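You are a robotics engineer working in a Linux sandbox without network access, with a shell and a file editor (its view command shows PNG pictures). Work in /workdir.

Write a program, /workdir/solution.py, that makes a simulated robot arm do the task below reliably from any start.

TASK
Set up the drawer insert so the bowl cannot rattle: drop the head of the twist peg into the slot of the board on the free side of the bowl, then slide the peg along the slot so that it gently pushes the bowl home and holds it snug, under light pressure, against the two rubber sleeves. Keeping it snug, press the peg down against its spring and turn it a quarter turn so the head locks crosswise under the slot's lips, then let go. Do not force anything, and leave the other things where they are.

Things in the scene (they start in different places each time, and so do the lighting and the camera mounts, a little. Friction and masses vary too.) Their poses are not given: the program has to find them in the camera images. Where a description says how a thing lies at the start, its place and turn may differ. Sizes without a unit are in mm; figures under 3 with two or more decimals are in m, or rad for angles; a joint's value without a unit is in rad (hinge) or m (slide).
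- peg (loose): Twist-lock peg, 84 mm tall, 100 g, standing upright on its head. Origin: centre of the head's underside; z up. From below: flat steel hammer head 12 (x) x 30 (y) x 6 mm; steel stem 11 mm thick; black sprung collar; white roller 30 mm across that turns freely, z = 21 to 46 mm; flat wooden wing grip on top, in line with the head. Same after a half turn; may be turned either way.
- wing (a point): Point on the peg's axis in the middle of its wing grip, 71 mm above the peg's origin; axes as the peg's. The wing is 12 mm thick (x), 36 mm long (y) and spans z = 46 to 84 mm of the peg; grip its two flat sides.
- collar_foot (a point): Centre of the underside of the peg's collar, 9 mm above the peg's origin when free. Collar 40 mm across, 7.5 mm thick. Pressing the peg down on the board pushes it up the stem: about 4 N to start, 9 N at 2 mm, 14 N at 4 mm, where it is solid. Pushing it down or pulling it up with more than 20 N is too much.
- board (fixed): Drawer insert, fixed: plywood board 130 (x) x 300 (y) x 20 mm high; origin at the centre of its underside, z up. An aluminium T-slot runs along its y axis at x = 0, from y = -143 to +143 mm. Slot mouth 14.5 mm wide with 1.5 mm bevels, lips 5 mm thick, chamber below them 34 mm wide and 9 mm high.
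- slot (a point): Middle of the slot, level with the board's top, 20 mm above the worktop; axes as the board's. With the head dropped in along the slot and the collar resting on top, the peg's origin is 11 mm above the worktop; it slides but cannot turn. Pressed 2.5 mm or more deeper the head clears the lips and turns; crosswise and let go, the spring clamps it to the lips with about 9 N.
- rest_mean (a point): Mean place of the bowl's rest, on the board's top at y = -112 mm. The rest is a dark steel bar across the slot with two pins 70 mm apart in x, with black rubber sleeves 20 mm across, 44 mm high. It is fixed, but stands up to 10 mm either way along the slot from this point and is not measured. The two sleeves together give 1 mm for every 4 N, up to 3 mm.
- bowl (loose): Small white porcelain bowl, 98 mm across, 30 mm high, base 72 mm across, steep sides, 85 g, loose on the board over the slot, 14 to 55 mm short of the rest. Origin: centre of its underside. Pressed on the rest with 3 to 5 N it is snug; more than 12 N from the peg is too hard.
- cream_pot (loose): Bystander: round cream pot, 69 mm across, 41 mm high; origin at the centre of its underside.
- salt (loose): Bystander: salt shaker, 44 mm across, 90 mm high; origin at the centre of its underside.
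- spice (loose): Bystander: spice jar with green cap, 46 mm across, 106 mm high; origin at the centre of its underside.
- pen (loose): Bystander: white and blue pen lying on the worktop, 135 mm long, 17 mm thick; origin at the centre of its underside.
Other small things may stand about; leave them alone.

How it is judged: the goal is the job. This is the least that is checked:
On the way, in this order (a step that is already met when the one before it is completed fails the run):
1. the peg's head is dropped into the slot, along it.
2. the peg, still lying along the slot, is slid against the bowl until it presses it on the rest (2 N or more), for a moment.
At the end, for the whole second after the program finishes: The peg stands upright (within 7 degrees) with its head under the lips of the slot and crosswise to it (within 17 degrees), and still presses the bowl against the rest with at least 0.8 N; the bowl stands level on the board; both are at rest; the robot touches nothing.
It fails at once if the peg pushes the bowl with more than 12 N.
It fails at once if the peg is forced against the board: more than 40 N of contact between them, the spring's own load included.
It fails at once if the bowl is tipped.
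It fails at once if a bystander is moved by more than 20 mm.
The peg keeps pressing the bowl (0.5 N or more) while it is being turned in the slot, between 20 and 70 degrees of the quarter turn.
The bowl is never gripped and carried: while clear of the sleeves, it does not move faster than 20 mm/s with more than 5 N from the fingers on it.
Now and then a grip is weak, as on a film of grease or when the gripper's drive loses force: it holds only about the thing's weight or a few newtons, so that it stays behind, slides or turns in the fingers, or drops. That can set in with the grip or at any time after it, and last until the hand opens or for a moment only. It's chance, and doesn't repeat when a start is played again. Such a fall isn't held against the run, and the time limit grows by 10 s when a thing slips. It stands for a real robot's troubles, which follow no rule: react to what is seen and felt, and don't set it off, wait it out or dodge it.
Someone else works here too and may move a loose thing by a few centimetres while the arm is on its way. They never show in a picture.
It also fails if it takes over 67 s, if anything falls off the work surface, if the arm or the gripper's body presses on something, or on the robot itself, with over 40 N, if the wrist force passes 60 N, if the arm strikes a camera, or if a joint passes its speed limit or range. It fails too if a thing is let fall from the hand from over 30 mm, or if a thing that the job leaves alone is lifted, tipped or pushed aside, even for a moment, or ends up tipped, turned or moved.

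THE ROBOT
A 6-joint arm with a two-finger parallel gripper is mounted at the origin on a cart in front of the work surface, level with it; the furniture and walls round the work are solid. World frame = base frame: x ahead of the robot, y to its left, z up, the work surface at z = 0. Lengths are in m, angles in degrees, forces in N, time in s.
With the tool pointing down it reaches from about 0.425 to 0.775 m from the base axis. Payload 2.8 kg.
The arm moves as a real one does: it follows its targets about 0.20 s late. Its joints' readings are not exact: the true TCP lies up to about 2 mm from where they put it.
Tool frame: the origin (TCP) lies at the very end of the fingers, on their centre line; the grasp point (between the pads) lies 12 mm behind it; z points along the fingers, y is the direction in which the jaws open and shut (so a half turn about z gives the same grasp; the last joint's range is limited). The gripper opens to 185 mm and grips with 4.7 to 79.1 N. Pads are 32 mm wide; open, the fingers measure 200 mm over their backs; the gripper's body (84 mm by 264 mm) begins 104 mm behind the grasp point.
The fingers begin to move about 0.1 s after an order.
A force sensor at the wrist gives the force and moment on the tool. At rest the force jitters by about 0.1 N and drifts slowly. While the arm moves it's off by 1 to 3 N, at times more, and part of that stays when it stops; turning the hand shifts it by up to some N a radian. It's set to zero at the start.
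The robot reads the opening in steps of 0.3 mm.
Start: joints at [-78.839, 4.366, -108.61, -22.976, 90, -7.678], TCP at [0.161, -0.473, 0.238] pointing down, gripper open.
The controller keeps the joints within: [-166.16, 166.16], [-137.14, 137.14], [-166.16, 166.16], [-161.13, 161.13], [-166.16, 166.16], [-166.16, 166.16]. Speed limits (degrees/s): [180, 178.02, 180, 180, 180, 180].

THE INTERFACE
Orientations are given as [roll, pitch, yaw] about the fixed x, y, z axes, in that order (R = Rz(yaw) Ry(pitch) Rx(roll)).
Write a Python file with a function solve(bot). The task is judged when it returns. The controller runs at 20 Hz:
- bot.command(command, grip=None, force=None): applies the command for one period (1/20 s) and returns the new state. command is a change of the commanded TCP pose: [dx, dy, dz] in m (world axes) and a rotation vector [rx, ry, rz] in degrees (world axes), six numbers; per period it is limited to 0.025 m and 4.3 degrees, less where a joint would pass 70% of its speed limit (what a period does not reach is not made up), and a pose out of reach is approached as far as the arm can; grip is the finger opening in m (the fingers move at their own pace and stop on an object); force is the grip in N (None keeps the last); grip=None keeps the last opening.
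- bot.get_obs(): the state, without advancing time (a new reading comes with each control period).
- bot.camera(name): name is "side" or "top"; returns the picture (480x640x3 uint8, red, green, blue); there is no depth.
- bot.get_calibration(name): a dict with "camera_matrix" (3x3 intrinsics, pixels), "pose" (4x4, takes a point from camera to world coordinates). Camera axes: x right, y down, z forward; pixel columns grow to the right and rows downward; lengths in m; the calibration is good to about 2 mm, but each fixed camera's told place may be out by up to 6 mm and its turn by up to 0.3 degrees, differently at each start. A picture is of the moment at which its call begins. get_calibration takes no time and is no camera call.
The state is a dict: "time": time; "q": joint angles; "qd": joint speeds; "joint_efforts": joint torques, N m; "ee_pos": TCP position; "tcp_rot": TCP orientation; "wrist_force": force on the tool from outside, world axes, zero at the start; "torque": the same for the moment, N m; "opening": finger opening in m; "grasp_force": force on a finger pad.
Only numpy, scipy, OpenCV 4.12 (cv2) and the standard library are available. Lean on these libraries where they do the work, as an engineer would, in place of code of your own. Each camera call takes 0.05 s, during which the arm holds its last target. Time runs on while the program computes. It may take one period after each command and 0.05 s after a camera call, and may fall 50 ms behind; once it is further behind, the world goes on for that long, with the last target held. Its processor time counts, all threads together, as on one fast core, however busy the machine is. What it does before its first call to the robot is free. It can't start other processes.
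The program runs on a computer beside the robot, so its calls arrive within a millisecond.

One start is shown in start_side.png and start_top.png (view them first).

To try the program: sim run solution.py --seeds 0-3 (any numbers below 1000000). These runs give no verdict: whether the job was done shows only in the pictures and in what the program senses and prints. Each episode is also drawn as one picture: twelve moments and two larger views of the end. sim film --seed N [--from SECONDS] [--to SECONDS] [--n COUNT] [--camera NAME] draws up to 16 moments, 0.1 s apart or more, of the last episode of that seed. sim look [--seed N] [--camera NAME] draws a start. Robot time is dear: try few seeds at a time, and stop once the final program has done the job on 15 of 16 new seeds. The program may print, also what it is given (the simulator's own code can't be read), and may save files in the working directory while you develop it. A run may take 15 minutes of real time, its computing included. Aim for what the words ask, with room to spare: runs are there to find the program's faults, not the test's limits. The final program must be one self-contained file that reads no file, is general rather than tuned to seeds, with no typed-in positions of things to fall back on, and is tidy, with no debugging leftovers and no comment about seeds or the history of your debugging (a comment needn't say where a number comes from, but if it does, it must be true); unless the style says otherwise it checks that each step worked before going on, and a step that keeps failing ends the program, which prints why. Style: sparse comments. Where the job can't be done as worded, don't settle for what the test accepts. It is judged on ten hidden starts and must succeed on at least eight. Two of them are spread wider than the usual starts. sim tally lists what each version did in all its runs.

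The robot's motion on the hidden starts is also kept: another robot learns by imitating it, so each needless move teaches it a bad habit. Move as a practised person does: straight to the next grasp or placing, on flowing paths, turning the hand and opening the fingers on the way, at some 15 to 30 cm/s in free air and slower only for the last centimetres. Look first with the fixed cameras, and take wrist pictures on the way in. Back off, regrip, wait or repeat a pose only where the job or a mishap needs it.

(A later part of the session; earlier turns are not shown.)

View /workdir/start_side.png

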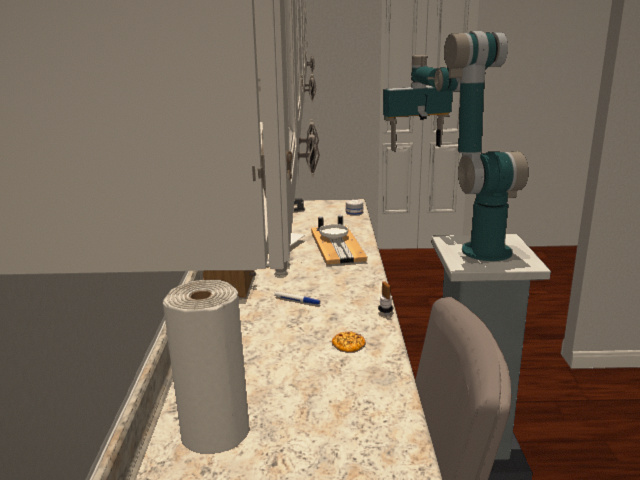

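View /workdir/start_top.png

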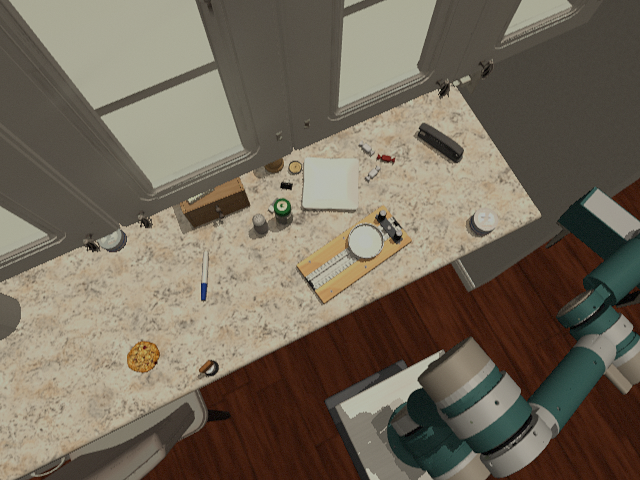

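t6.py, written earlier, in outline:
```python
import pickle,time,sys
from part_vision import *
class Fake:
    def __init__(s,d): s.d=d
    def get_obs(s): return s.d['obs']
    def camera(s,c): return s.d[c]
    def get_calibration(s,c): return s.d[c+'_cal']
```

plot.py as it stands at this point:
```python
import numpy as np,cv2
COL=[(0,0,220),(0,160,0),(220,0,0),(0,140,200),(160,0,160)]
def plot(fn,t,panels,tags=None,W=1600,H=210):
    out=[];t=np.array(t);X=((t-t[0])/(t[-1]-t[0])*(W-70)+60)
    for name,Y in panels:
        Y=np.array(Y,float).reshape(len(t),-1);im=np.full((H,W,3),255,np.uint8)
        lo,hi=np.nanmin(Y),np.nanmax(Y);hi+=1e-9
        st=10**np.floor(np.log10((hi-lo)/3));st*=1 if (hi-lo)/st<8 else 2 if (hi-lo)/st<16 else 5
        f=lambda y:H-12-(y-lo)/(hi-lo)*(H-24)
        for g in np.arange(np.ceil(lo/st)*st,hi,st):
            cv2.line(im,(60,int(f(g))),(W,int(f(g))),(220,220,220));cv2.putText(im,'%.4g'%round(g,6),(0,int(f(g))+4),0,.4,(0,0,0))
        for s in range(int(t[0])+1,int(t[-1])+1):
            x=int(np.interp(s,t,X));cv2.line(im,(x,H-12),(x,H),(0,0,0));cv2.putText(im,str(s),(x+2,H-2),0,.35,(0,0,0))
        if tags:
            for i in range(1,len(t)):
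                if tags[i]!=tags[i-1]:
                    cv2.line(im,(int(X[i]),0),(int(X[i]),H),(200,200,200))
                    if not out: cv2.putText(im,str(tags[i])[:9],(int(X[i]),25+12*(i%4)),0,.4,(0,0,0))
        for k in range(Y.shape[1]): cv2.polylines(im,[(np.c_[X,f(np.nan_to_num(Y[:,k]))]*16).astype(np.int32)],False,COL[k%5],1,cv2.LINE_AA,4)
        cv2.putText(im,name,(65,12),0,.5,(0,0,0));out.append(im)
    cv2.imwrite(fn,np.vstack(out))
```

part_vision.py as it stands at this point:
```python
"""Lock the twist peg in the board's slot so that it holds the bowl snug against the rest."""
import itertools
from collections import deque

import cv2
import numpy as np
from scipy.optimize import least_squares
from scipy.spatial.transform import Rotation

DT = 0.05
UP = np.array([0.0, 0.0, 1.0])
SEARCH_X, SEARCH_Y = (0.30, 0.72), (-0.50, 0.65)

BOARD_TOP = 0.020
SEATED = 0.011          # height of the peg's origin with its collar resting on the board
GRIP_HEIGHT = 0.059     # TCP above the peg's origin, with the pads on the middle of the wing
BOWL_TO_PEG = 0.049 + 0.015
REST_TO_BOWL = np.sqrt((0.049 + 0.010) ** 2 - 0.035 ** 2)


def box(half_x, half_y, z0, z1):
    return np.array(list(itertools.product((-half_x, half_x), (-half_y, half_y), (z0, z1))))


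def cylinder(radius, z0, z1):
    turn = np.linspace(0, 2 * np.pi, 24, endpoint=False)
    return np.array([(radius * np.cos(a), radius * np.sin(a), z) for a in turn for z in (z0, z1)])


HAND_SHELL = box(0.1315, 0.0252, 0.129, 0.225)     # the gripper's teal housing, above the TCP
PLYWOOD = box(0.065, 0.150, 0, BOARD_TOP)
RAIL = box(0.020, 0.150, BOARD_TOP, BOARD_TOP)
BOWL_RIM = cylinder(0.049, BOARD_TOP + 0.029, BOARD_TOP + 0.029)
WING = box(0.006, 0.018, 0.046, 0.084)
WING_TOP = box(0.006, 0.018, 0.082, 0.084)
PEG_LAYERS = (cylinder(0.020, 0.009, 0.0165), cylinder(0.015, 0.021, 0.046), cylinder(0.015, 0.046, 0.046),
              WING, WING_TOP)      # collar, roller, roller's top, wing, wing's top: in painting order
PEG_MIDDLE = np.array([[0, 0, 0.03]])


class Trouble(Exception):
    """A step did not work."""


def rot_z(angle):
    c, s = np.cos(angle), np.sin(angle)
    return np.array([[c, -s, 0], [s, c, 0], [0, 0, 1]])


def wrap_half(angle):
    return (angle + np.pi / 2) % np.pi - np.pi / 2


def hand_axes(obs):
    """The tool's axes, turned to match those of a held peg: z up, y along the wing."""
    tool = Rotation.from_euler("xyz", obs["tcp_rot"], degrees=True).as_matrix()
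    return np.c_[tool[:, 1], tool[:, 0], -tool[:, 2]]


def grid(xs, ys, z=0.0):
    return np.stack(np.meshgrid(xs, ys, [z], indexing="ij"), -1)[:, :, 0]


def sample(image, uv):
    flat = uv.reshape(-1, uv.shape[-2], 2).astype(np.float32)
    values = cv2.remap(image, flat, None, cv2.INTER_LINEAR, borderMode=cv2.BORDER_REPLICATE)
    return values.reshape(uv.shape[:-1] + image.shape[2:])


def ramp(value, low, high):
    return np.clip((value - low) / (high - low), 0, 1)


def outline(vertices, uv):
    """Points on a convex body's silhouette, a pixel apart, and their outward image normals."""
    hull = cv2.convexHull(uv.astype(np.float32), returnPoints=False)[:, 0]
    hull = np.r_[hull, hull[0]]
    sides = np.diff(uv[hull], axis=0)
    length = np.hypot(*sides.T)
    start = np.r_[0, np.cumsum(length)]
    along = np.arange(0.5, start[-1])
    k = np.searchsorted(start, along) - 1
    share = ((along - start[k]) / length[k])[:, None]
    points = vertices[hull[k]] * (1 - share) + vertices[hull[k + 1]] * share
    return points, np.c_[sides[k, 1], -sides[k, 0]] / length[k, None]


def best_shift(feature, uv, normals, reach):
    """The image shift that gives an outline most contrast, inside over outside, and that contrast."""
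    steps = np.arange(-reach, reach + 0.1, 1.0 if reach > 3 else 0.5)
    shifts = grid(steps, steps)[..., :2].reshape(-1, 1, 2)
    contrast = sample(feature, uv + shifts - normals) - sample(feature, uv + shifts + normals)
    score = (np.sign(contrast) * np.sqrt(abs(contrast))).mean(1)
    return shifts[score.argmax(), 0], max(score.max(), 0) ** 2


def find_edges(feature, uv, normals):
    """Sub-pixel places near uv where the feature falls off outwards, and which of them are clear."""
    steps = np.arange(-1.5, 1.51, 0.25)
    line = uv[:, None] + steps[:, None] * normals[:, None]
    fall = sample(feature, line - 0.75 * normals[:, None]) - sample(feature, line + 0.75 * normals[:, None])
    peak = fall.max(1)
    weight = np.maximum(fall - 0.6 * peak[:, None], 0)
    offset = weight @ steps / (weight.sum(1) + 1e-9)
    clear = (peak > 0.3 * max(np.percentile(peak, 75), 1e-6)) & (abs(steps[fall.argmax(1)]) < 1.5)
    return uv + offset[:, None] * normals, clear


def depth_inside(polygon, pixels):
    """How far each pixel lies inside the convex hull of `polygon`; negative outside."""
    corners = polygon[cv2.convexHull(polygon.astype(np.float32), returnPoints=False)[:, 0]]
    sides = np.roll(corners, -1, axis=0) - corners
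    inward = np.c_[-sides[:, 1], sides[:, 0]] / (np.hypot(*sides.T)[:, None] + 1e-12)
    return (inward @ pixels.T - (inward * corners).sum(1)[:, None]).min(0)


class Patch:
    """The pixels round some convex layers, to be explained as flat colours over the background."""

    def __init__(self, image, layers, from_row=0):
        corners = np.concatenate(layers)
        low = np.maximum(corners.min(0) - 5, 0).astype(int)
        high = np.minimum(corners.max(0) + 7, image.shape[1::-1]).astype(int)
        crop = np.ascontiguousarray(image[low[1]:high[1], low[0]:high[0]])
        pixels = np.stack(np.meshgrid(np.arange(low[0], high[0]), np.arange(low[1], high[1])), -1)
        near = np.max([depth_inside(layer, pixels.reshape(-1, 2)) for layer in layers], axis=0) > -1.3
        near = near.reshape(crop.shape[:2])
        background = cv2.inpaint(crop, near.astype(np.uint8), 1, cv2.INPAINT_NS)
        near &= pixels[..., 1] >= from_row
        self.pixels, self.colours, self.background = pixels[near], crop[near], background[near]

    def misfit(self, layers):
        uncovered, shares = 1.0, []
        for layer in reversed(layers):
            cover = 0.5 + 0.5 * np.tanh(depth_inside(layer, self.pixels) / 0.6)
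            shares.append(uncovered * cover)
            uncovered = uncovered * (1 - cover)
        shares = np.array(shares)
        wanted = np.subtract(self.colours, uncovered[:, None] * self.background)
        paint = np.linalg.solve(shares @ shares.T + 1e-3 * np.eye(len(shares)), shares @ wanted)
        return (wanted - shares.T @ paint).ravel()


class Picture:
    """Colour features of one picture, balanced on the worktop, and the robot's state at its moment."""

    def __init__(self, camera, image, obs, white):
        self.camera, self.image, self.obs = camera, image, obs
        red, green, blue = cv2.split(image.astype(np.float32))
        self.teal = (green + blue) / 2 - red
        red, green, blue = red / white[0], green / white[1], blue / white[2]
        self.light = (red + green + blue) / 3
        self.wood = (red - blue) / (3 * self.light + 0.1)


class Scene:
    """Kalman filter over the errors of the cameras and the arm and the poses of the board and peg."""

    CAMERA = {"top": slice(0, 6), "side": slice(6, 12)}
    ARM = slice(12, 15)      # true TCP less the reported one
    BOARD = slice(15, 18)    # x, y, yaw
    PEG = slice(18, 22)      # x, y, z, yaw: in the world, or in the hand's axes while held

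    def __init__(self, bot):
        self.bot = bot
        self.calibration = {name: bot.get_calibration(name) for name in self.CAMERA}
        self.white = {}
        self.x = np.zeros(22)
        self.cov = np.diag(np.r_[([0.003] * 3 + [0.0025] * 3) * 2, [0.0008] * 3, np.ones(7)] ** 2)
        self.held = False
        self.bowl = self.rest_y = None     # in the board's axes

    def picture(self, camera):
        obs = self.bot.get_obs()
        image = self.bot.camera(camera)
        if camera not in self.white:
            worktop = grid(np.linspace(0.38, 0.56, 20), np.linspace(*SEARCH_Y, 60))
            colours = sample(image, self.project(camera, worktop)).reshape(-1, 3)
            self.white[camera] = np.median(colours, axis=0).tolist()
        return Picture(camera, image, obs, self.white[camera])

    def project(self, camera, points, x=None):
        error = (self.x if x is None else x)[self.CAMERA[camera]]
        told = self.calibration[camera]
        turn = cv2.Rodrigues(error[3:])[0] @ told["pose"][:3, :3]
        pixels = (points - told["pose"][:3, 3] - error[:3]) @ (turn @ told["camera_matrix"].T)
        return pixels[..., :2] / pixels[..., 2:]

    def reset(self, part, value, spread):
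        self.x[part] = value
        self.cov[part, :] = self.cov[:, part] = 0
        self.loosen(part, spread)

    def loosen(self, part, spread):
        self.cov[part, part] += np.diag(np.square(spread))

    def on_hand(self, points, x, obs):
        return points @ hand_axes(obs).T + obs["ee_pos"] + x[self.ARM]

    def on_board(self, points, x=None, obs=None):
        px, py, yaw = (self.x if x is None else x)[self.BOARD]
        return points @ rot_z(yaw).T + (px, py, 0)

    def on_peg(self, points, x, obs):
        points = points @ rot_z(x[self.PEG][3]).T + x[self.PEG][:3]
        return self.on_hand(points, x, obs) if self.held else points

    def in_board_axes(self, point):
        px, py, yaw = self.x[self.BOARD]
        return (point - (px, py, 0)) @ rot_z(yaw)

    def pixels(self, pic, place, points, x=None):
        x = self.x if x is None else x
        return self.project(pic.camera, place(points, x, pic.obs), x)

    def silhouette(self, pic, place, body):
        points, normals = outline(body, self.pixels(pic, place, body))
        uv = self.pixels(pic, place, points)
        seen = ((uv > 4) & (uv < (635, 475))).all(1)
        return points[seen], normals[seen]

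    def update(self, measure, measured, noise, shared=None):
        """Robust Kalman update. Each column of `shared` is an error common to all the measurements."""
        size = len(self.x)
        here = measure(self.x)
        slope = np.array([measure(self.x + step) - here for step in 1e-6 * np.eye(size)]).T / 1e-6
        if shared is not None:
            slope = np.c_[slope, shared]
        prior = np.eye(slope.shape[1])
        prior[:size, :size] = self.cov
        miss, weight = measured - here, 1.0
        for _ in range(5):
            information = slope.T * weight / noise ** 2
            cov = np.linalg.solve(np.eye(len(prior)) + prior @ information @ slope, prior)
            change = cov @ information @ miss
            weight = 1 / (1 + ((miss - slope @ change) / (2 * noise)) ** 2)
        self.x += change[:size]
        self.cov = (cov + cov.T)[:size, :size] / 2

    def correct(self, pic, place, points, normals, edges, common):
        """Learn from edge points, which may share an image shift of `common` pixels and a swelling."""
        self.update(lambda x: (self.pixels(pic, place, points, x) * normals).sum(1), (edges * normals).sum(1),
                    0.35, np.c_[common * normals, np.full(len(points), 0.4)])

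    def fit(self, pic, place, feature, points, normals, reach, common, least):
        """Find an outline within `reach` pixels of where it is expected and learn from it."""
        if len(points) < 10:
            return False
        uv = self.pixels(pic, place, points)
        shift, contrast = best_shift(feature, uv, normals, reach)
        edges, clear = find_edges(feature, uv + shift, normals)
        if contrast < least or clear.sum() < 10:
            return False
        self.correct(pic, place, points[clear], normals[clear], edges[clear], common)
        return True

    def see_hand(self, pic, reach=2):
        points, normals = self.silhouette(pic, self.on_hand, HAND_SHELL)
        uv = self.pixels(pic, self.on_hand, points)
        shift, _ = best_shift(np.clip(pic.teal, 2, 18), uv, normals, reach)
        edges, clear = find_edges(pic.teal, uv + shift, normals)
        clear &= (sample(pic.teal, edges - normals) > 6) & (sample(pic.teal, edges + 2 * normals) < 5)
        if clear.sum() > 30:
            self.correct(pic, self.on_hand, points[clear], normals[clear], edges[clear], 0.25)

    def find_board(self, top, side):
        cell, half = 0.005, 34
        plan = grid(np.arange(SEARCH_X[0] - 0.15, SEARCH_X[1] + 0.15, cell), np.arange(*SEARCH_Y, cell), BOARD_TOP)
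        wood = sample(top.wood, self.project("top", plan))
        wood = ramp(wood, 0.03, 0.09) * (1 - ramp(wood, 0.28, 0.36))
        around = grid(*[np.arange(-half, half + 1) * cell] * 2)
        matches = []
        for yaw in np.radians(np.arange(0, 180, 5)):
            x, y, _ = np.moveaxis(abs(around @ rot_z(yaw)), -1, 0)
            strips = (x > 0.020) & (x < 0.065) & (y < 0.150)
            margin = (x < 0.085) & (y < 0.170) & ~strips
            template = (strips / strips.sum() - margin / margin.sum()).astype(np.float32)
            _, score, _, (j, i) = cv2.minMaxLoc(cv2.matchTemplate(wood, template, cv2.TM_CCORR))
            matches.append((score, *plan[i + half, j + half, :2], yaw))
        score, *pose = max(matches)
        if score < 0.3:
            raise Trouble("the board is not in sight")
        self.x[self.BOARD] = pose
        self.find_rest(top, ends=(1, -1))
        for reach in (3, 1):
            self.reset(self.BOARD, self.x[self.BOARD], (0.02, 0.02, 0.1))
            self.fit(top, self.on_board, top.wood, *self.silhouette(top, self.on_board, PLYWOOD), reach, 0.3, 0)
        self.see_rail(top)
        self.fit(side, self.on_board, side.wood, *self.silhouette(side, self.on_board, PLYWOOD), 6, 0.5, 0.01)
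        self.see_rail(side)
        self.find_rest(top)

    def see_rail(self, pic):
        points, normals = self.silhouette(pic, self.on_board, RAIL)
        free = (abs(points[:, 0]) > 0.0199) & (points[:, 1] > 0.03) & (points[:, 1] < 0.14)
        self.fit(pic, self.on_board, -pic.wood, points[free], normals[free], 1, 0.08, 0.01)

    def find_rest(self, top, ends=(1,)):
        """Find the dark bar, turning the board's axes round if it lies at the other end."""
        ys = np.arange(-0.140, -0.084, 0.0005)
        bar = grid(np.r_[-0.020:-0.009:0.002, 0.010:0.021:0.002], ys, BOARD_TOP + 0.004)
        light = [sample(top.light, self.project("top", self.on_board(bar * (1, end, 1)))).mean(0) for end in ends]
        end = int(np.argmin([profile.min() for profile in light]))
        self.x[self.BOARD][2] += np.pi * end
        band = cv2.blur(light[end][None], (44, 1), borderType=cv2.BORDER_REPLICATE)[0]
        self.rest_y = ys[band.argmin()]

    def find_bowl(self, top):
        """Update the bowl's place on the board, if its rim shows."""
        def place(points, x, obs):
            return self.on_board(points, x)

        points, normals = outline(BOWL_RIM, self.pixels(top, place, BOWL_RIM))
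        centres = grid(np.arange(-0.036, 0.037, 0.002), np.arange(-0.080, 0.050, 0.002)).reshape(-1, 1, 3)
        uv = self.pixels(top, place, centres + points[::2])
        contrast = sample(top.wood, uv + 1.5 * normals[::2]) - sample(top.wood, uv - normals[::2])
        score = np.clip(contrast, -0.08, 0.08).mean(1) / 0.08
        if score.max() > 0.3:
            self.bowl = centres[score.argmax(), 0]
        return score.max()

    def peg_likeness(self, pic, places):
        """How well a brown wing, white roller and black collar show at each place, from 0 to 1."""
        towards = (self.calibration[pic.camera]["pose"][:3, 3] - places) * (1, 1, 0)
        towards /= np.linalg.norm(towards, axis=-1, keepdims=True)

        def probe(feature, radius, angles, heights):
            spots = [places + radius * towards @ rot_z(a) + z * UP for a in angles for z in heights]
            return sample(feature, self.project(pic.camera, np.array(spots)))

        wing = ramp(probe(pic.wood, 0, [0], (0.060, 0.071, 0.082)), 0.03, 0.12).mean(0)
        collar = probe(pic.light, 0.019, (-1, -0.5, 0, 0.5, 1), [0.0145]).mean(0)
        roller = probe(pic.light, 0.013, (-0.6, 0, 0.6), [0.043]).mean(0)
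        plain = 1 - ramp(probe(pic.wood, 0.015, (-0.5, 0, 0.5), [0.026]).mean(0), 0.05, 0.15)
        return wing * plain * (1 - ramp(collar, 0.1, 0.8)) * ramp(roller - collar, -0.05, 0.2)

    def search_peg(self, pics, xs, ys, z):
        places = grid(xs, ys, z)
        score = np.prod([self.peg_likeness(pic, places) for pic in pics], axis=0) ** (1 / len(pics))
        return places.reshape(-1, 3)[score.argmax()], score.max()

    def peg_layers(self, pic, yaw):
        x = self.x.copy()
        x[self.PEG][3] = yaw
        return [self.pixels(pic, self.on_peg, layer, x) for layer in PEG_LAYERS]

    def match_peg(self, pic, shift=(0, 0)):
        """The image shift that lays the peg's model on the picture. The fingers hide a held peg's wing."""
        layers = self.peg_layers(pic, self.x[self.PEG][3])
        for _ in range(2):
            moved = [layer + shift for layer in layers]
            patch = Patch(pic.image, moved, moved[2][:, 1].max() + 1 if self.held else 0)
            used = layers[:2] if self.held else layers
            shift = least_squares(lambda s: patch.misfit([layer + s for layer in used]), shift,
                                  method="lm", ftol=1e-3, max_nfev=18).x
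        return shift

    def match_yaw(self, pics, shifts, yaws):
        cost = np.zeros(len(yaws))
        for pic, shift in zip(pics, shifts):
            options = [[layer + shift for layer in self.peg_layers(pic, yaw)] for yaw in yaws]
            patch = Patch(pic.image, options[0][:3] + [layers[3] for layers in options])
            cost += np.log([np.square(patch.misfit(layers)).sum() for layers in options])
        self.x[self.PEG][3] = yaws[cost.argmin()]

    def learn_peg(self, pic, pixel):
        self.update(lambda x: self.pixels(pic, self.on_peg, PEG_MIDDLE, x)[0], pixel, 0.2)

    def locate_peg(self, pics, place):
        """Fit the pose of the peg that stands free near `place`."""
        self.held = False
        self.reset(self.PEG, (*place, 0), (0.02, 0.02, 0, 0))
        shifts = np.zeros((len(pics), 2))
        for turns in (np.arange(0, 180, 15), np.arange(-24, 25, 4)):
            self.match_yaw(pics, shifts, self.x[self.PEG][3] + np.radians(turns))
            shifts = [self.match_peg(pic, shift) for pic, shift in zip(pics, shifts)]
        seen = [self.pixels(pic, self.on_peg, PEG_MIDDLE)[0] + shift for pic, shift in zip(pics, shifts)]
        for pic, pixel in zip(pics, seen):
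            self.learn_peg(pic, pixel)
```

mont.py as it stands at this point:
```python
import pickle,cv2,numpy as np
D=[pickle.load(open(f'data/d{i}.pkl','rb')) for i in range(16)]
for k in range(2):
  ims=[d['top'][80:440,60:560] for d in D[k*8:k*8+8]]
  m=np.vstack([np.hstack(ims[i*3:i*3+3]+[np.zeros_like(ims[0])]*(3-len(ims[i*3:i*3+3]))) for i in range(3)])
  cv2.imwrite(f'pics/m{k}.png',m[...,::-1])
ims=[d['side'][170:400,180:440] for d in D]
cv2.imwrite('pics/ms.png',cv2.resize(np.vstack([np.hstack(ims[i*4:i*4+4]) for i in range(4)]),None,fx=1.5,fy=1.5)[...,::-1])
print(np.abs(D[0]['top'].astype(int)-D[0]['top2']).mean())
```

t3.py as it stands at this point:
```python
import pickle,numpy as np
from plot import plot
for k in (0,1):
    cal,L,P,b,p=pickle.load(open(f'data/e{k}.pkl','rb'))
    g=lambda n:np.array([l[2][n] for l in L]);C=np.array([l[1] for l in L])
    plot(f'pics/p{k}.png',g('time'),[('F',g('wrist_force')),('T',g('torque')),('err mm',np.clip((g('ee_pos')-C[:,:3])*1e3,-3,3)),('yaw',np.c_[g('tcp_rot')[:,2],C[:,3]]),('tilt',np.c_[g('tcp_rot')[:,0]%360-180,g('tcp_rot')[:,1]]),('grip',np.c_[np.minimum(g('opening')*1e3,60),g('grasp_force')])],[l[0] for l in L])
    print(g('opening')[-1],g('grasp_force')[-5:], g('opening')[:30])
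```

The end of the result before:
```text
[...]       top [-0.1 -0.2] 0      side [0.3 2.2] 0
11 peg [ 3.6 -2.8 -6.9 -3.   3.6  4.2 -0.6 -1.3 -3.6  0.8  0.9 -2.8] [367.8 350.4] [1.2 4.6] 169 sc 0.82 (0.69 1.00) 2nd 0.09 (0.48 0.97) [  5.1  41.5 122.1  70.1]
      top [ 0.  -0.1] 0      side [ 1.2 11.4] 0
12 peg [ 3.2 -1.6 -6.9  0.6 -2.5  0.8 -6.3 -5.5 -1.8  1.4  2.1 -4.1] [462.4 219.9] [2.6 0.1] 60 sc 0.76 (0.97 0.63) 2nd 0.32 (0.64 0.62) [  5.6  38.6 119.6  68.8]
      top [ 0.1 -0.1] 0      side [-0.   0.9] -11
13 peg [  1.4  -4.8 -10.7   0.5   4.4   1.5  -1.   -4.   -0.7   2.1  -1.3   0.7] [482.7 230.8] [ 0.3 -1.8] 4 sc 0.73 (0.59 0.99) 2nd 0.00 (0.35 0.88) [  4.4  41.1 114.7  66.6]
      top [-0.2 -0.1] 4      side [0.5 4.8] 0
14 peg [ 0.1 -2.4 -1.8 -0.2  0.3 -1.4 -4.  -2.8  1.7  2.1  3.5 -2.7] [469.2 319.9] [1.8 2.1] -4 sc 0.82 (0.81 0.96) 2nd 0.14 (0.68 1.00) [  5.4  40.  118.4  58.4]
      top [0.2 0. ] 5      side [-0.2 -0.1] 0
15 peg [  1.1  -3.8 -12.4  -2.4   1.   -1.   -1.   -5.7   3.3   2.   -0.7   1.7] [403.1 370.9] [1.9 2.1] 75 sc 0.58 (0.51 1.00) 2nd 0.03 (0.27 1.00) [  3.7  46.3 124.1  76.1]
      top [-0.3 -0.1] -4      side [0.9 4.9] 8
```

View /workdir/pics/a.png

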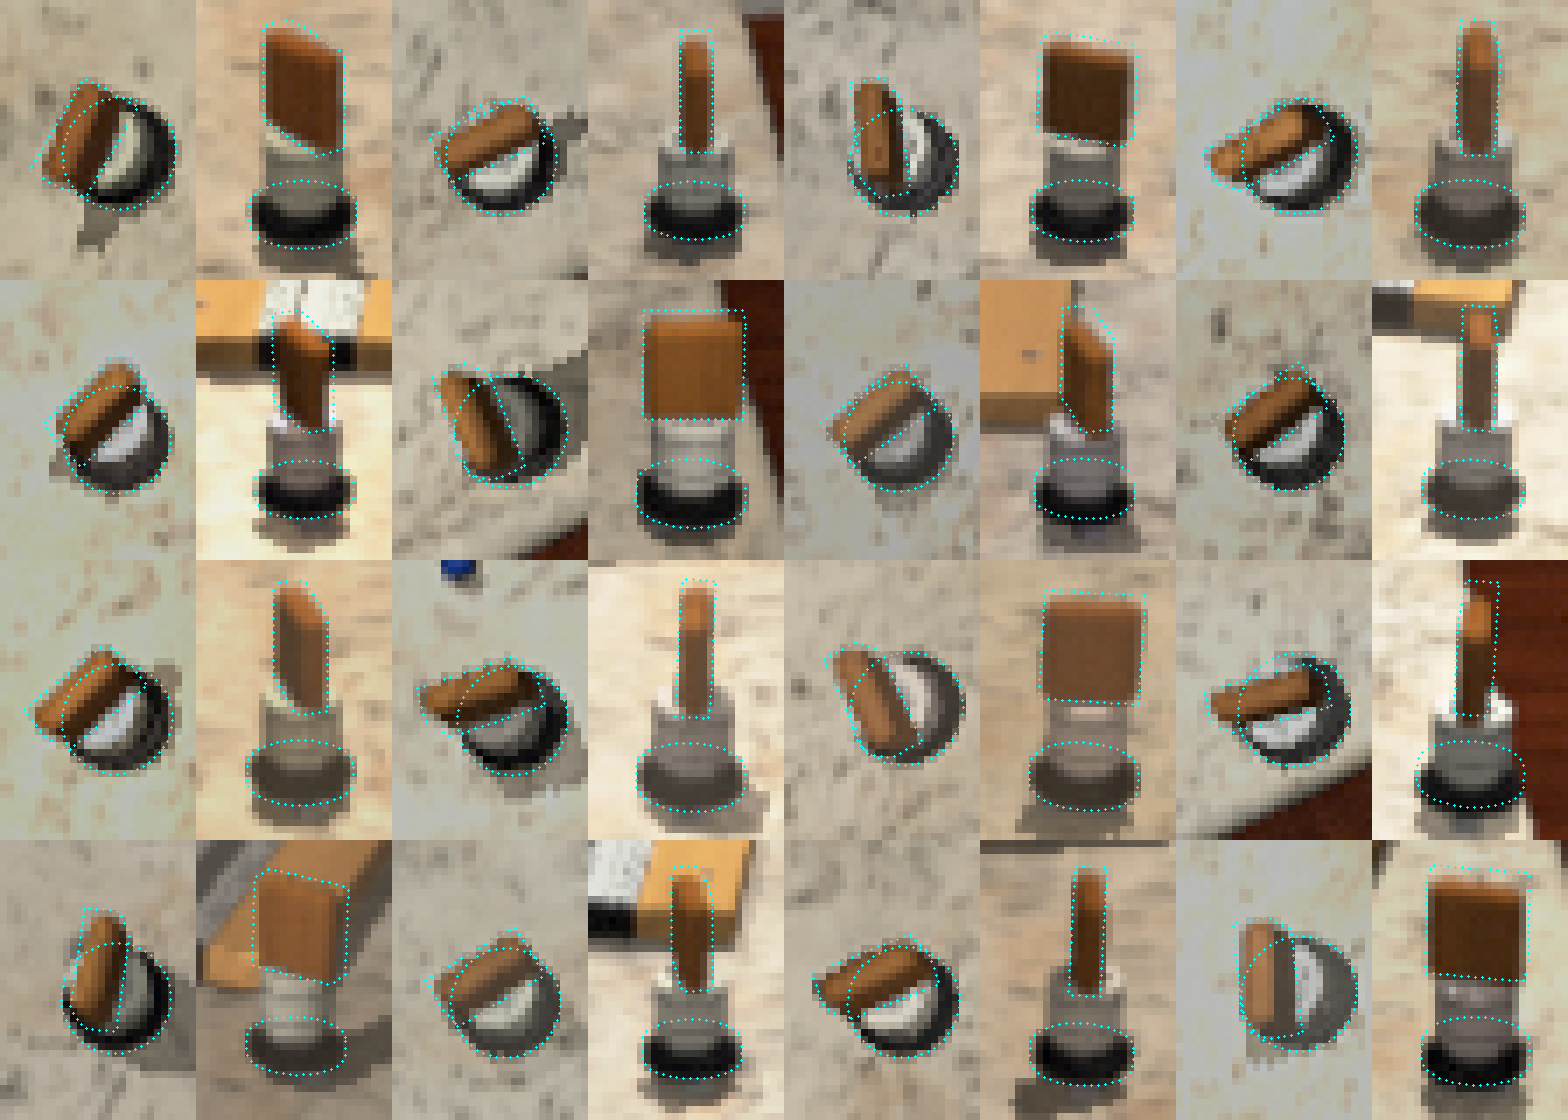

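```bash
cd /workdir; python3 - <<'E'
s=open('part_vision.py').read()
a=s.index('    def correct(');b=s.index('    def fit(')
s=s[:a]+'''    def correct(self, pic, place, points, normals, edges, common):
        """Learn from edge points, which may share an image shift of `common` pixels and an error of size."""
        outward = ((edges - edges.mean(0)) * normals).sum(1)
        self.update(lambda x: (self.pixels(pic, place, points, x) * normals).sum(1), (edges * normals).sum(1),
                    0.35, np.c_[common * normals, np.full(len(points), 0.4), 0.02 * outward])

'''+s[b:]
open('part_vision.py','w').write(s)
E
cat > t8.py <<'E'
from t6 import *
import part_vision as pv
from scipy.optimize import minimize
S=[]
for i in range(16):
    d=pickle.load(open(f'data/d{i}.pkl','rb'));sc=Scene(Fake(d))
    top,side=sc.picture('top'),sc.picture('side')
    sc.see_hand(top,7);sc.see_hand(side,7);a=sc.x[:12].copy();sc.find_board(top,side);b=sc.x[:12].copy()
    pl,s=sc.search_peg([top,side],np.arange(*SEARCH_X,.003),np.arange(*SEARCH_Y,.003),0);sc.locate_peg([top,side],pl)
    S.append((sc,top,side,a,b,[sc.match_peg(p) for p in (top,side)]))
print(np.mean([s[3] for s in S],0)*1e3,np.mean([s[4] for s in S],0)*1e3,np.mean([s[0].x[:12] for s in S],0)*1e3,np.std([s[0].x[:12] for s in S],0)*1e3,sep='\n')
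print(np.round(np.mean([s[5] for s in S],0),2).tolist())
def layers(p):
    hx,hy,top,r,band,cr,c0,c1,rr,r0=np.array(p)/1e3
    def w(z0): return np.concatenate([box(hx,hy-r,z0,top-r),box(hx-r,hy,z0,top-r),box(hx-r,hy-r,z0,top)])
    return (cylinder(cr,c0,c1),cylinder(rr,r0,.046),cylinder(rr,.046,.046),w(.046),w(top-r-band))
Pt=[[Patch(p.image,[l+sh for l in s[0].peg_layers(p,s[0].x[21])]) for p,sh in zip(s[1:3],s[5])] for s in S]
def res(v):
    pv.PEG_LAYERS=layers(v[:10]);out=[]
    for k,s in enumerate(S):
        q=v[10+5*k:15+5*k]
        for j,p in enumerate(s[1:3]):
            key=(k,j,tuple(v[:10]),tuple(q))
            if key not in C: C[key]=Pt[k][j].misfit([l+s[5][j]+q[2*j:2*j+2] for l in s[0].peg_layers(p,s[0].x[21]+q[4]/10)])
            out.append(C[key])
    return np.concatenate(out)
C={}
v=np.r_[6,18,84,2,1,20,9,16.5,15,21,np.zeros(80)];print((res(v)**2).mean())
r=least_squares(lambda u:np.r_[res(u),30*(u[[6,5]]-[9,20])*10],v,max_nfev=12);print(r.x[:10],(res(r.x)**2).mean());print(r.x[10:].reshape(-1,5).T*10)
E
OMP_NUM_THREADS=1 OPENBLAS_NUM_THREADS=1 python3 t8.py
```

```text
[ 0.6  0.8 -0.5  0.1  1.7  1.4 -0.8  0.3 -0.9  0.5  1.3 -0.9]
[ 0.4  1.   0.2  0.3  1.6  1.4 -0.9 -0.4 -0.3  0.6  1.1 -0.9]
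[ 0.5  1.4  1.4  0.6  1.6  1.3 -1.3 -1.7  0.5  0.8  1.1 -0.8]
[1.8 1.3 1.4 1.4 1.9 2.  1.2 1.2 3.  2.  1.7 2.2]
[[0.06, 0.04], [-0.07, 0.11]]
340.8052043054198
[ 5.  17.1 82.9  2.7 -0.8 19.5  9.5 15.8 14.8 21.5] 199.40098949869937
[[  0.7   0.4   0.6  -0.4   1.2  -0.5  -0.4   0.3   0.1  -0.5   1.1   0.1   1.2   0.4  -0.1   0.9]
 [  0.3   1.8  -0.9   1.3  -0.2  -0.8   0.2   1.4   1.1  -0.1  -0.7   0.6   0.8   0.5   1.1  -1.1]
 [  0.1  -0.3  -1.   -0.2   0.9  -0.3  -0.1   0.2  -0.1  -0.1   0.6  -1.7  -2.3  -0.3  -0.5  -0.2]
 [  1.2   0.9   1.2  -0.2   0.3   0.6   0.9   0.4   0.3  -1.8   0.9   0.    0.9   0.5   0.6   2.1]
 [ 18.1   6.7  -3.1   3.4  -0.3   3.4  11.    6.5  10.1   0.2   0.2  -0.4 -11.5  -1.9  -1.1  -9.1]]
```

```bash
cd /workdir; python3 - <<'E'
s=open('part_vision.py').read()
a=s.index('WING = box');b=s.index('PEG_MIDDLE =')
s=s[:a]+'''# The peg as it shows in a picture, its edges rounded: collar, roller, roller's top, wing, wing's top.
PEG_LAYERS = (cylinder(0.0195, 0.0095, 0.016), cylinder(0.0148, 0.0215, 0.046), cylinder(0.0148, 0.046, 0.046),
              rounded_box(0.005, 0.017, 0.046, 0.083), rounded_box(0.005, 0.017, 0.081, 0.083))
'''+s[b:]
s=s.replace('''def cylinder(''','''def rounded_box(half_x, half_y, z0, z1, edge=0.0027):
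    return np.r_[box(half_x, half_y - edge, z0, z1 - edge), box(half_x - edge, half_y, z0, z1 - edge),
                 box(half_x - edge, half_y - edge, z0, z1)]


def cylinder(''')
a=s.index('    def peg_likeness');b=s.index('    def peg_layers')
s=s[:a]+'''    def peg_likeness(self, pic, places):
        """How well a brown wing, white roller and black collar show at each place, from 0 to 1."""
        towards = (self.calibration[pic.camera]["pose"][:3, 3] - places) * (1, 1, 0)
        towards /= np.linalg.norm(towards, axis=-1, keepdims=True)

        def probe(feature, radius, angles, heights):
            spots = [places + radius * towards @ rot_z(a) + z * UP for a in angles for z in heights]
            return sample(feature, self.project(pic.camera, np.array(spots)))

        wing = 1 if self.held else ramp(probe(pic.wood, 0, [0], (0.060, 0.071, 0.082)), 0.03, 0.12).mean(0)
        collar = probe(pic.light, 0.019, (-1, -0.5, 0, 0.5, 1), [0.0145]).mean(0)
        roller = probe(pic.light, 0.013, (-0.6, 0, 0.6), [0.043]).mean(0)
        plain = 1 - ramp(probe(pic.wood, 0.015, (-0.5, 0, 0.5), [0.026]).mean(0), 0.05, 0.15)
        return wing * plain * (1 - ramp(collar, 0.1, 0.8)) * ramp(roller - collar, -0.05, 0.2)

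    def find_peg(self, pics):
        places = grid(np.arange(*SEARCH_X, 0.003), np.arange(*SEARCH_Y, 0.003))
        brown = sample(pics[0].wood, self.project(pics[0].camera, places + 0.075 * UP))
        places = places.reshape(-1, 3)[np.argsort(-brown.ravel())[:12000]]
        score = np.sqrt(np.prod([self.peg_likeness(pic, places) for pic in pics], axis=0))
        if score.max() < 0.2:
            raise Trouble("the peg is not to be seen standing on the worktop")
        self.locate_peg(pics, places[score.argmax()])

    def grab(self, obs):
        """The pads have squared and centred the wing: from now on the peg moves with the hand."""
        self.held = True
        axes = hand_axes(obs)
        change = np.eye(len(self.x))
        change[self.PEG, :] = 0
        change[19:21, 18:21] = axes.T[1:]
        change[19:21, self.ARM] = -axes.T[1:]
        self.x = change @ self.x
        self.x[19:21] -= axes.T[1:] @ obs["ee_pos"]
        self.cov = change @ self.cov @ change.T
        self.loosen(self.PEG, (0.0002, 0.0003, 0.0002, 0))

    def tcp_for(self, origin, yaw):
        """The reported TCP position that puts the held peg's origin at a place."""
        return origin - rot_z(yaw) @ self.x[self.PEG][:3] - self.x[self.ARM]

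    def peg_place(self, obs):
        return self.on_peg(np.zeros(3), self.x, obs)

'''+s[b:]
open('part_vision.py','w').write(s)
E
cat > part_ctrl.py <<'E'


class Arm:
    """Sends poses (x, y, z, yaw), the hand pointing down and its yaw that of a peg it would hold."""

    def __init__(self, bot):
        self.bot = bot
        self.obs = bot.get_obs()
        self.sent = np.r_[self.obs["ee_pos"], np.radians(self.obs["tcp_rot"][2] - 90)]
        self.trail = deque([self.sent] * 6, maxlen=6)
        self.speed = 0.0
        self.grip = None
        self.forces = deque(maxlen=10)

    def send(self, pose):
        change = pose - self.sent
        change /= max(1, np.linalg.norm(change[:3]) / 0.0249, abs(change[3]) / np.radians(4.29))
        self.sent = self.sent + change
        self.obs = self.bot.command([*change[:3], 0, 0, np.degrees(change[3])], self.grip, GRIP_FORCE)
        self.forces.append(self.obs["wrist_force"])

    def put(self, pose):
        self.trail.extend([np.array(pose)] * self.trail.maxlen)
        self.speed = 0.0
        self.send(self.trail[-1])

    def hold(self, seconds):
        for _ in range(round(seconds / DT)):
            self.put(self.sent)

    def force(self, count=2):
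        return np.mean(list(self.forces)[-count:], axis=0)

    def wrist_angle(self, place, yaw):
        x, y, _ = self.obs["ee_pos"]
        return np.radians(self.obs["q"][5]) + np.arctan2(place[1], place[0]) - np.arctan2(y, x) - yaw + self.sent[3]

    def travel(self, route, yaw, slow, looks=(), watch=None):
        """Flow through the points that route() gives, which may shift on the way, and turn to `yaw`.

        `slow` is the (length, speed) of the last stretch; each of `looks` is (distance to go, action).
        """
        start, looks = self.trail[-1], list(looks)
        index, done = 0.0, 0
        while done < self.trail.maxlen:
            points = np.array([start[:3], *route()])
            marks = np.r_[0, np.cumsum(np.linalg.norm(np.diff(points, axis=0), axis=1) + 1e-6)]
            gone = np.interp(index, range(len(marks)), marks)
            turning = max(marks[-1] - slow[0], 0.5 * marks[-1])
            fastest = min(SPEED, TURN_RATE * turning / (abs(yaw - start[3]) + 1e-6))
            for _ in range(2 if self.bot.get_obs()["time"] > self.obs["time"] + DT / 2 else 1):
                braking = np.sqrt(slow[1] ** 2 + 2 * BRAKING * max(marks[-1] - gone - slow[0], 0))
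                self.speed = min(fastest, braking, self.speed + BRAKING * DT)
                gone = min(gone + self.speed * DT, marks[-1])
                self.trail.append(np.r_[[np.interp(gone, marks, axis) for axis in points.T],
                                        np.interp(gone, (0, turning), (start[3], yaw))])
                done += gone == marks[-1]
            index = np.interp(gone, marks, range(len(marks)))
            self.send(np.mean(self.trail, axis=0))
            if watch:
                watch()
            if looks and np.linalg.norm(points[-1] - self.obs["ee_pos"]) < looks[0][0]:
                looks.pop(0)[1]()
        self.speed = 0.0


class Job:
    def __init__(self, bot):
        self.arm = Arm(bot)
        self.scene = Scene(bot)

    def survey(self):
        scene = self.scene
        pics = [scene.picture("top"), scene.picture("side")]
        for pic in pics:
            scene.see_hand(pic, reach=7)
        scene.find_board(*pics)
        scene.find_bowl(pics[0])
        scene.find_peg(pics)

    def drop_place(self, height):
        return self.scene.on_board(np.array([0, min(self.scene.bowl[1] + BOWL_TO_PEG + 0.022, 0.122), height]))

    def choose_yaws(self):
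        arm, scene = self.arm, self.scene
        now, peg = arm.sent[3], scene.x[scene.PEG]
        halves = np.pi * np.arange(-2, 3)
        grasps = [yaw for yaw in now + wrap_half(peg[3] - now) + halves if abs(arm.wrist_angle(peg, yaw)) < WRIST_LIMIT]
        drops = [yaw for yaw in now + wrap_half(scene.x[scene.BOARD][2] - now) + halves
                 if abs(arm.wrist_angle(self.drop_place(0), yaw)) < WRIST_LIMIT]
        return min(itertools.product(grasps, drops), key=lambda y: abs(y[0] - now) + 2 * abs(y[1] - y[0]))

    def pick(self):
        arm, scene = self.arm, self.scene
        grasp_yaw, self.slot_yaw = self.choose_yaws()
        start = arm.sent[:3]

        def route():
            grasp = scene.x[scene.PEG][:3] - scene.x[scene.ARM] + GRIP_HEIGHT * UP
            return [*swing(start, grasp + 0.068 * UP), grasp]

        def look(camera):
            pic = scene.picture(camera)
            scene.see_hand(pic, 3)
            print('relook',camera,scene.peg_likeness(pic, scene.x[scene.PEG][None,:3]).round(2), scene.match_peg(pic).round(2), (pic.obs['ee_pos']-route()[-1]).round(3))

        arm.grip = 0.046
        arm.travel(route, grasp_yaw, (0.04, 0.07), [(0.2, lambda: look("top")), (0.085, lambda: look("side")),(0.06, lambda: look("top"))])
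        for _ in range(20):
            if np.linalg.norm(arm.obs["ee_pos"] - arm.sent[:3]) < 0.002:
                break
            arm.hold(DT)
        arm.grip = 0.0
        for _ in range(20):
            arm.hold(DT)
            if arm.obs["grasp_force"] > 0.8 * GRIP_FORCE:
                break
        scene.grab(arm.obs)
        print('held',(scene.x[18:21]*1e3).round(2),(np.sqrt(np.diag(scene.cov))[18:21]*1e3).round(2))

    def see_held(self):
        scene = self.scene
        pic = scene.picture("side")
        scene.see_hand(pic)
        shift = scene.match_peg(pic)
        scene.learn_peg(pic, scene.pixels(pic, scene.on_peg, PEG_MIDDLE)[0] + shift)
        print(' see',shift.round(2),(scene.x[18:21]*1e3).round(2),(np.sqrt(np.diag(scene.cov))[18:21]*1e3).round(2))

    def carry(self):
        arm, scene = self.arm, self.scene
        start = arm.sent[:3]
        scene.loosen(scene.ARM, [0.0004] * 3)

        def route():
            return [start + 0.048 * UP, scene.tcp_for(self.drop_place(0.048), self.slot_yaw),
                    scene.tcp_for(self.drop_place(0.025), self.slot_yaw)]

        def top():
            pic = scene.picture("top")
            scene.see_hand(pic)
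            print('bowl',scene.bowl,scene.find_bowl(pic),scene.bowl)

        arm.travel(route, self.slot_yaw, (0.02, 0.05), [(1, top),(0.06, self.see_held), (0.03, self.see_held), (0.015, self.see_held)])

    def along(self):
        return self.scene.in_board_axes(self.scene.peg_place(self.arm.obs))

    def aim(self, spot, yaw):
        self.arm.put(np.r_[self.scene.tcp_for(self.scene.on_board(spot), yaw), yaw])

    def insert(self):
        arm, scene = self.arm, self.scene
        spot = scene.in_board_axes(self.drop_place(0.025))
        for _ in range(6):
            self.aim(spot, self.slot_yaw)
        self.zero = arm.force(3)
        while spot[2] > 0.005:
            spot[2] -= (0.008 if spot[2] > 0.015 else 0.008) * DT
            self.aim(spot, self.slot_yaw)
            if (arm.force(1) - self.zero)[2] > 2.5:
                break
        at = self.along()
        print('touch',(at*1e3).round(2),(arm.force(1) - self.zero).round(1))
        spot[2] = at[2] + 0.0008
        self.touch = at[2]
        self.spot = spot
        if at[2] > 0.016:
            spot[2] += 0.005
            for _ in range(10): self.aim(spot, self.slot_yaw)
            raise Trouble("lip")

    def push(self):
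        arm, scene, spot = self.arm, self.scene, self.spot
        home = scene.rest_y + REST_TO_BOWL + BOWL_TO_PEG
        axes = rot_z(scene.x[scene.BOARD][2])
        speed = 0
        while spot[1] > home - 0.01:
            speed = min(speed + 0.005, np.clip(2 * (spot[1] - home - 0.003), 0.003, 0.04))
            spot[1] -= speed * DT
            self.aim(spot, self.slot_yaw)
            if ((arm.force(2) - self.zero) @ axes)[1] > 2.0 and speed < 0.01:
                break
        print('home',(self.along()[1]-home)*1e3)
        for _ in range(24):
            spot[1] += 0.00004*(((arm.force(2) - self.zero) @ axes)[1] - 4.2)*(_>5)
            self.aim(spot, self.slot_yaw)
        print('snug',(self.along()[1]-home)*1e3,((arm.force(5) - self.zero) @ axes).round(2))

    def press(self):
        arm, scene, spot = self.arm, self.scene, self.spot
        while spot[2] > self.touch - 0.0032:
            spot[2] -= 0.005 * DT
            self.aim(spot, self.slot_yaw)
        for _ in range(20):
            self.aim(spot, self.slot_yaw)

    def turn(self):
        arm, scene, spot = self.arm, self.scene, self.spot
        way = np.sign(arm.obs["q"][5])
        for i in range(1,46):
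            self.aim(spot, self.slot_yaw + way * np.radians(2*i))
            if i % 9 == 0:
                pic = scene.picture("side")
                print(' turn',2*i,scene.match_peg(pic).round(2))
        arm.hold(1)

    def release(self):
        arm, scene, spot = self.arm, self.scene, self.spot
        scene.picture("side")
        for i in range(20):
            arm.put(arm.sent+[0,0,0.00007,0])
        arm.hold(0.5)
        scene.picture("side")
        arm.grip = 0.04
        arm.hold(0.6)
        scene.picture("side")
        start = arm.sent[:3]
        arm.travel(lambda: [start + 0.06 * UP, start + (0,0.2,0.06)], arm.sent[3], (0.0, 0.05))
        arm.hold(0.5)
        scene.picture("side");scene.picture("top")


def swing(start, end):
    """Points from start to end round the robot's base, no nearer to it than the arm can work."""
    share = np.linspace(0, 1, 13)[1:, None]
    ends = np.array([(np.hypot(x, y), np.arctan2(y, x), z) for x, y, z in (start, end)])
    radius, bearing, z = (ends[0] * (1 - share) + ends[1] * share).T
    middle = max(np.linalg.norm((start + end)[:2]) / 2, min(NEAREST, *ends[:, 0]))
    radius -= (4 * share * (1 - share))[:, 0] * (ends[:, 0].mean() - middle)
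    return np.c_[radius * np.cos(bearing), radius * np.sin(bearing), z]


GRIP_FORCE=45.0
SPEED=0.28
TURN_RATE=np.radians(70)
BRAKING=0.6
WRIST_LIMIT=np.radians(155)
NEAREST=0.45

def solve(bot):
    job = Job(bot)
    try:
        job.survey();job.pick();job.carry();job.insert();job.push();job.press();job.turn();job.release()
    except Trouble as why:
        print("Stopped:", why)
E
cat > harness.py <<'E'


import sys as _sys, pickle as _pk, traceback as _tb
_solve=solve
class _Bot:
    def __init__(s,b): s.b=b;s.L=[];s.P=[];s.job=None;s.grip=None
    def tag(s):
        f=_sys._getframe(2);t='?'
        names=[]
        while f:
            o=f.f_locals.get('self')
            if type(o).__name__=='Job': s.job=o;names.append(f.f_code.co_name)
            f=f.f_back
        names=[n for n in names if n not in('run','attempt','work')]
        return names[-1] if names else '?'
    def command(s,c,grip=None,force=None):
        t=s.tag();o=s.b.command(c,grip,force);s.L.append((t,s.job.arm.sent.copy(),o,s.job.scene.x.copy()));return o
    def get_obs(s): return s.b.get_obs()
    def get_calibration(s,n): return s.b.get_calibration(n)
    def camera(s,n):
        t=s.tag();o=s.b.get_obs();im=s.b.camera(n);s.P.append((t,n,o,im,s.job.scene.x.copy(),s.job.scene.held));return im
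def solve(bot):
    b=_Bot(bot)
    try: _solve(b)
    except Exception: print(_tb.format_exc())
    cal={c:bot.get_calibration(c) for c in('top','side')}
    key='%08d'%(abs(cal['top']['pose'][0,3])*1e9%1e8)
    if _EXTRA: _EXTRA(b)
    _pk.dump((cal,b.L,b.P,b.job.scene.rest_y,b.job.scene.white),open('data/r_%s.pkl'%key,'wb'));print('KEY',key)
_EXTRA=None
E
cat > go.sh <<'E'
#!/bin/bash
# usage: go.sh seeds [program] [extra]
P=${2:-solution.py}
cat $P harness.py $3 > dev.py
sim run dev.py --seeds $1 > last.txt 2>&1
python3 - <<'F'
import re,os
seed=None
for l in open('last.txt'):
    m=re.match(r'seed (\d+):',l)
    if m: seed=m[1]
    m=re.search(r'KEY (\d+)',l)
    if m: os.replace(f'data/r_{m[1]}.pkl',f'data/run{seed}.pkl')
    elif 'drawn, picture' not in l and 'printed:' not in l: print(l.replace('(forces smoothed over 0.04 s; joint_speed as a share of its limit)',''),end='')
F
E
cat > pl.py <<'E'
import pickle,sys,numpy as np
from plot import plot
from part_vision import rot_z,hand_axes
k=sys.argv[1];cal,L,P,ry,wh=pickle.load(open(f'data/run{k}.pkl','rb'))
t0=float(sys.argv[2]) if len(sys.argv)>2 else 0;t1=float(sys.argv[3]) if len(sys.argv)>3 else 1e9
L=[l for l in L if t0<=l[2]['time']<=t1]
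g=lambda n:np.array([l[2][n] for l in L]);C=np.array([l[1] for l in L]);x=L[-1][3];R=rot_z(x[17])
B=(g('ee_pos')-[x[15],x[16],0])@R*1e3;CB=(C[:,:3]-[x[15],x[16],0])@R*1e3
ref=B[int(len(B)*.6)]
v=np.r_[0,np.linalg.norm(np.diff(g('ee_pos'),axis=0),axis=1)/np.diff(g('time'))]
plot(f'pics/p{k}.png',g('time'),[('F board',g('wrist_force')@R),('T',g('torque')@R),('pos mm',np.clip(B-ref,-6,6)),('err mm',np.clip(B-CB,-3,3)),('yaw,speed',np.c_[np.degrees(np.unwrap(np.radians(g('tcp_rot')[:,2]))),v*300]),('grip',np.c_[np.minimum(g('opening')*1e3,60),g('grasp_force')])],[l[0] for l in L])
E
chmod +x go.sh; cat part_vision.py part_ctrl.py > draft.py; ./go.sh 0-2 draft.py
```

```text
seed 0: ran (28.68 s, 0.08 s of it while the program computed)
  peaks : {'wrist_N': 21.87, 'joint_speed': 0.25}
    relook top [0.62] [0.09 0.04] [ 0.05  -0.162  0.096]
    relook side [0.94] [-0.19  0.31] [ 0.015 -0.034  0.076]
    relook top [0.] [1.38 0.63] [ 0.003 -0.004  0.055]
    held [  0.     0.08 -60.01] [0.2  0.84 0.65]
    bowl [ 3.46944695e-17 -2.00000000e-02  0.00000000e+00] 0.73566103 [-0.002 -0.022  0.   ]
     see [0.35 0.48] [ 6.000e-02  1.400e-01 -6.062e+01] [0.2  0.76 0.59]
     see [0.2  0.35] [  0.09   0.15 -60.97] [0.19 0.74 0.55]
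     see [0.06 0.14] [  0.11   0.19 -61.04] [0.19 0.73 0.52]
    touch [ 0.3  63.59 10.92] [-0.8  0.3  2.6]
    home -9.998704369355574
    snug -12.342730989128915 [-0.43  0.93  0.99]
     turn 18 [-1.02  0.66]
     turn 36 [-0.65  0.92]
     turn 54 [-0.    1.25]
     turn 72 [0.32 1.16]
     turn 90 [2.41 0.72]
seed 1: ran (27.08 s, 0.08 s of it while the program computed)
  peaks : {'wrist_N': 16.31, 'joint_speed': 0.22}
    relook top [0.73] [0.08 0.04] [ 0.022 -0.17   0.086]
    relook side [0.95] [-0.24  0.11] [ 0.005 -0.037  0.073]
    relook top [0.] [ 1.37 -1.09] [-0.001 -0.008  0.058]
    held [  0.    -0.36 -60.1 ] [0.2  0.71 0.61]
    bowl [-0.002 -0.04   0.   ] 0.74162924 [-0.002 -0.04   0.   ]
     see [0.33 0.44] [ 4.000e-02 -1.300e-01 -6.059e+01] [0.2  0.66 0.56]
     see [0.15 0.32] [ 5.000e-02 -1.800e-01 -6.094e+01] [0.19 0.64 0.53]
     see [0.34 0.46] [  0.07  -0.28 -61.26] [0.19 0.63 0.5 ]
    touch [ 0.35 45.29 10.81] [-0.4  0.3  4.2]
    home -2.362851916948532
    snug -3.239883615093827 [0.44 4.31 0.3 ]
     turn 18 [-0.11 -0.17]
     turn 36 [-0.23 -0.23]
     turn 54 [-0.22 -0.14]
     turn 72 [-0.19 -0.05]
     turn 90 [-0.26 -0.03]
seed 2: stopped at 22.52 s: the force at the wrist passed 60 N (22.52 s, 0.07 s of it while the program computed)
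  peaks : {'wrist_N': 60.06, 'joint_speed': 0.44}; upsets: ['peg was moved 19 mm at 3.7 s']
    relook top [0.53] [0.06 0.1 ] [ 0.059 -0.156  0.086]
    relook side [0.1] [ 2.48 -9.34] [ 0.011 -0.032  0.072]
    relook top [0.] [-1.39 -4.36] [ 0.001 -0.006  0.057]
    held [  0.     0.28 -60.05] [0.2  0.63 0.62]
    bowl [-0.004 -0.026  0.   ] 0.72111666 [-0.002 -0.024  0.   ]
     see [-1.35  2.3 ] [ 3.000e-02  6.300e-01 -6.027e+01] [0.2  0.61 0.61]
     see [-0.85  2.23] [  0.08   0.68 -60.42] [0.2 0.6 0.6]
     see [-0.43  2.08] [  0.13   0.73 -60.49] [0.19 0.59 0.59]
    touch [ 0.43 61.47 10.27] [-0.3 -0.1  2.7]
    home -9.883349774836994
    snug -12.59122043309588 [-0.01  0.39 -0.  ]
     turn 18 [-1.45  0.71]
     turn 36 [-2.91  0.03]
     turn 54 [-3.53 -0.5 ]
3 run
```

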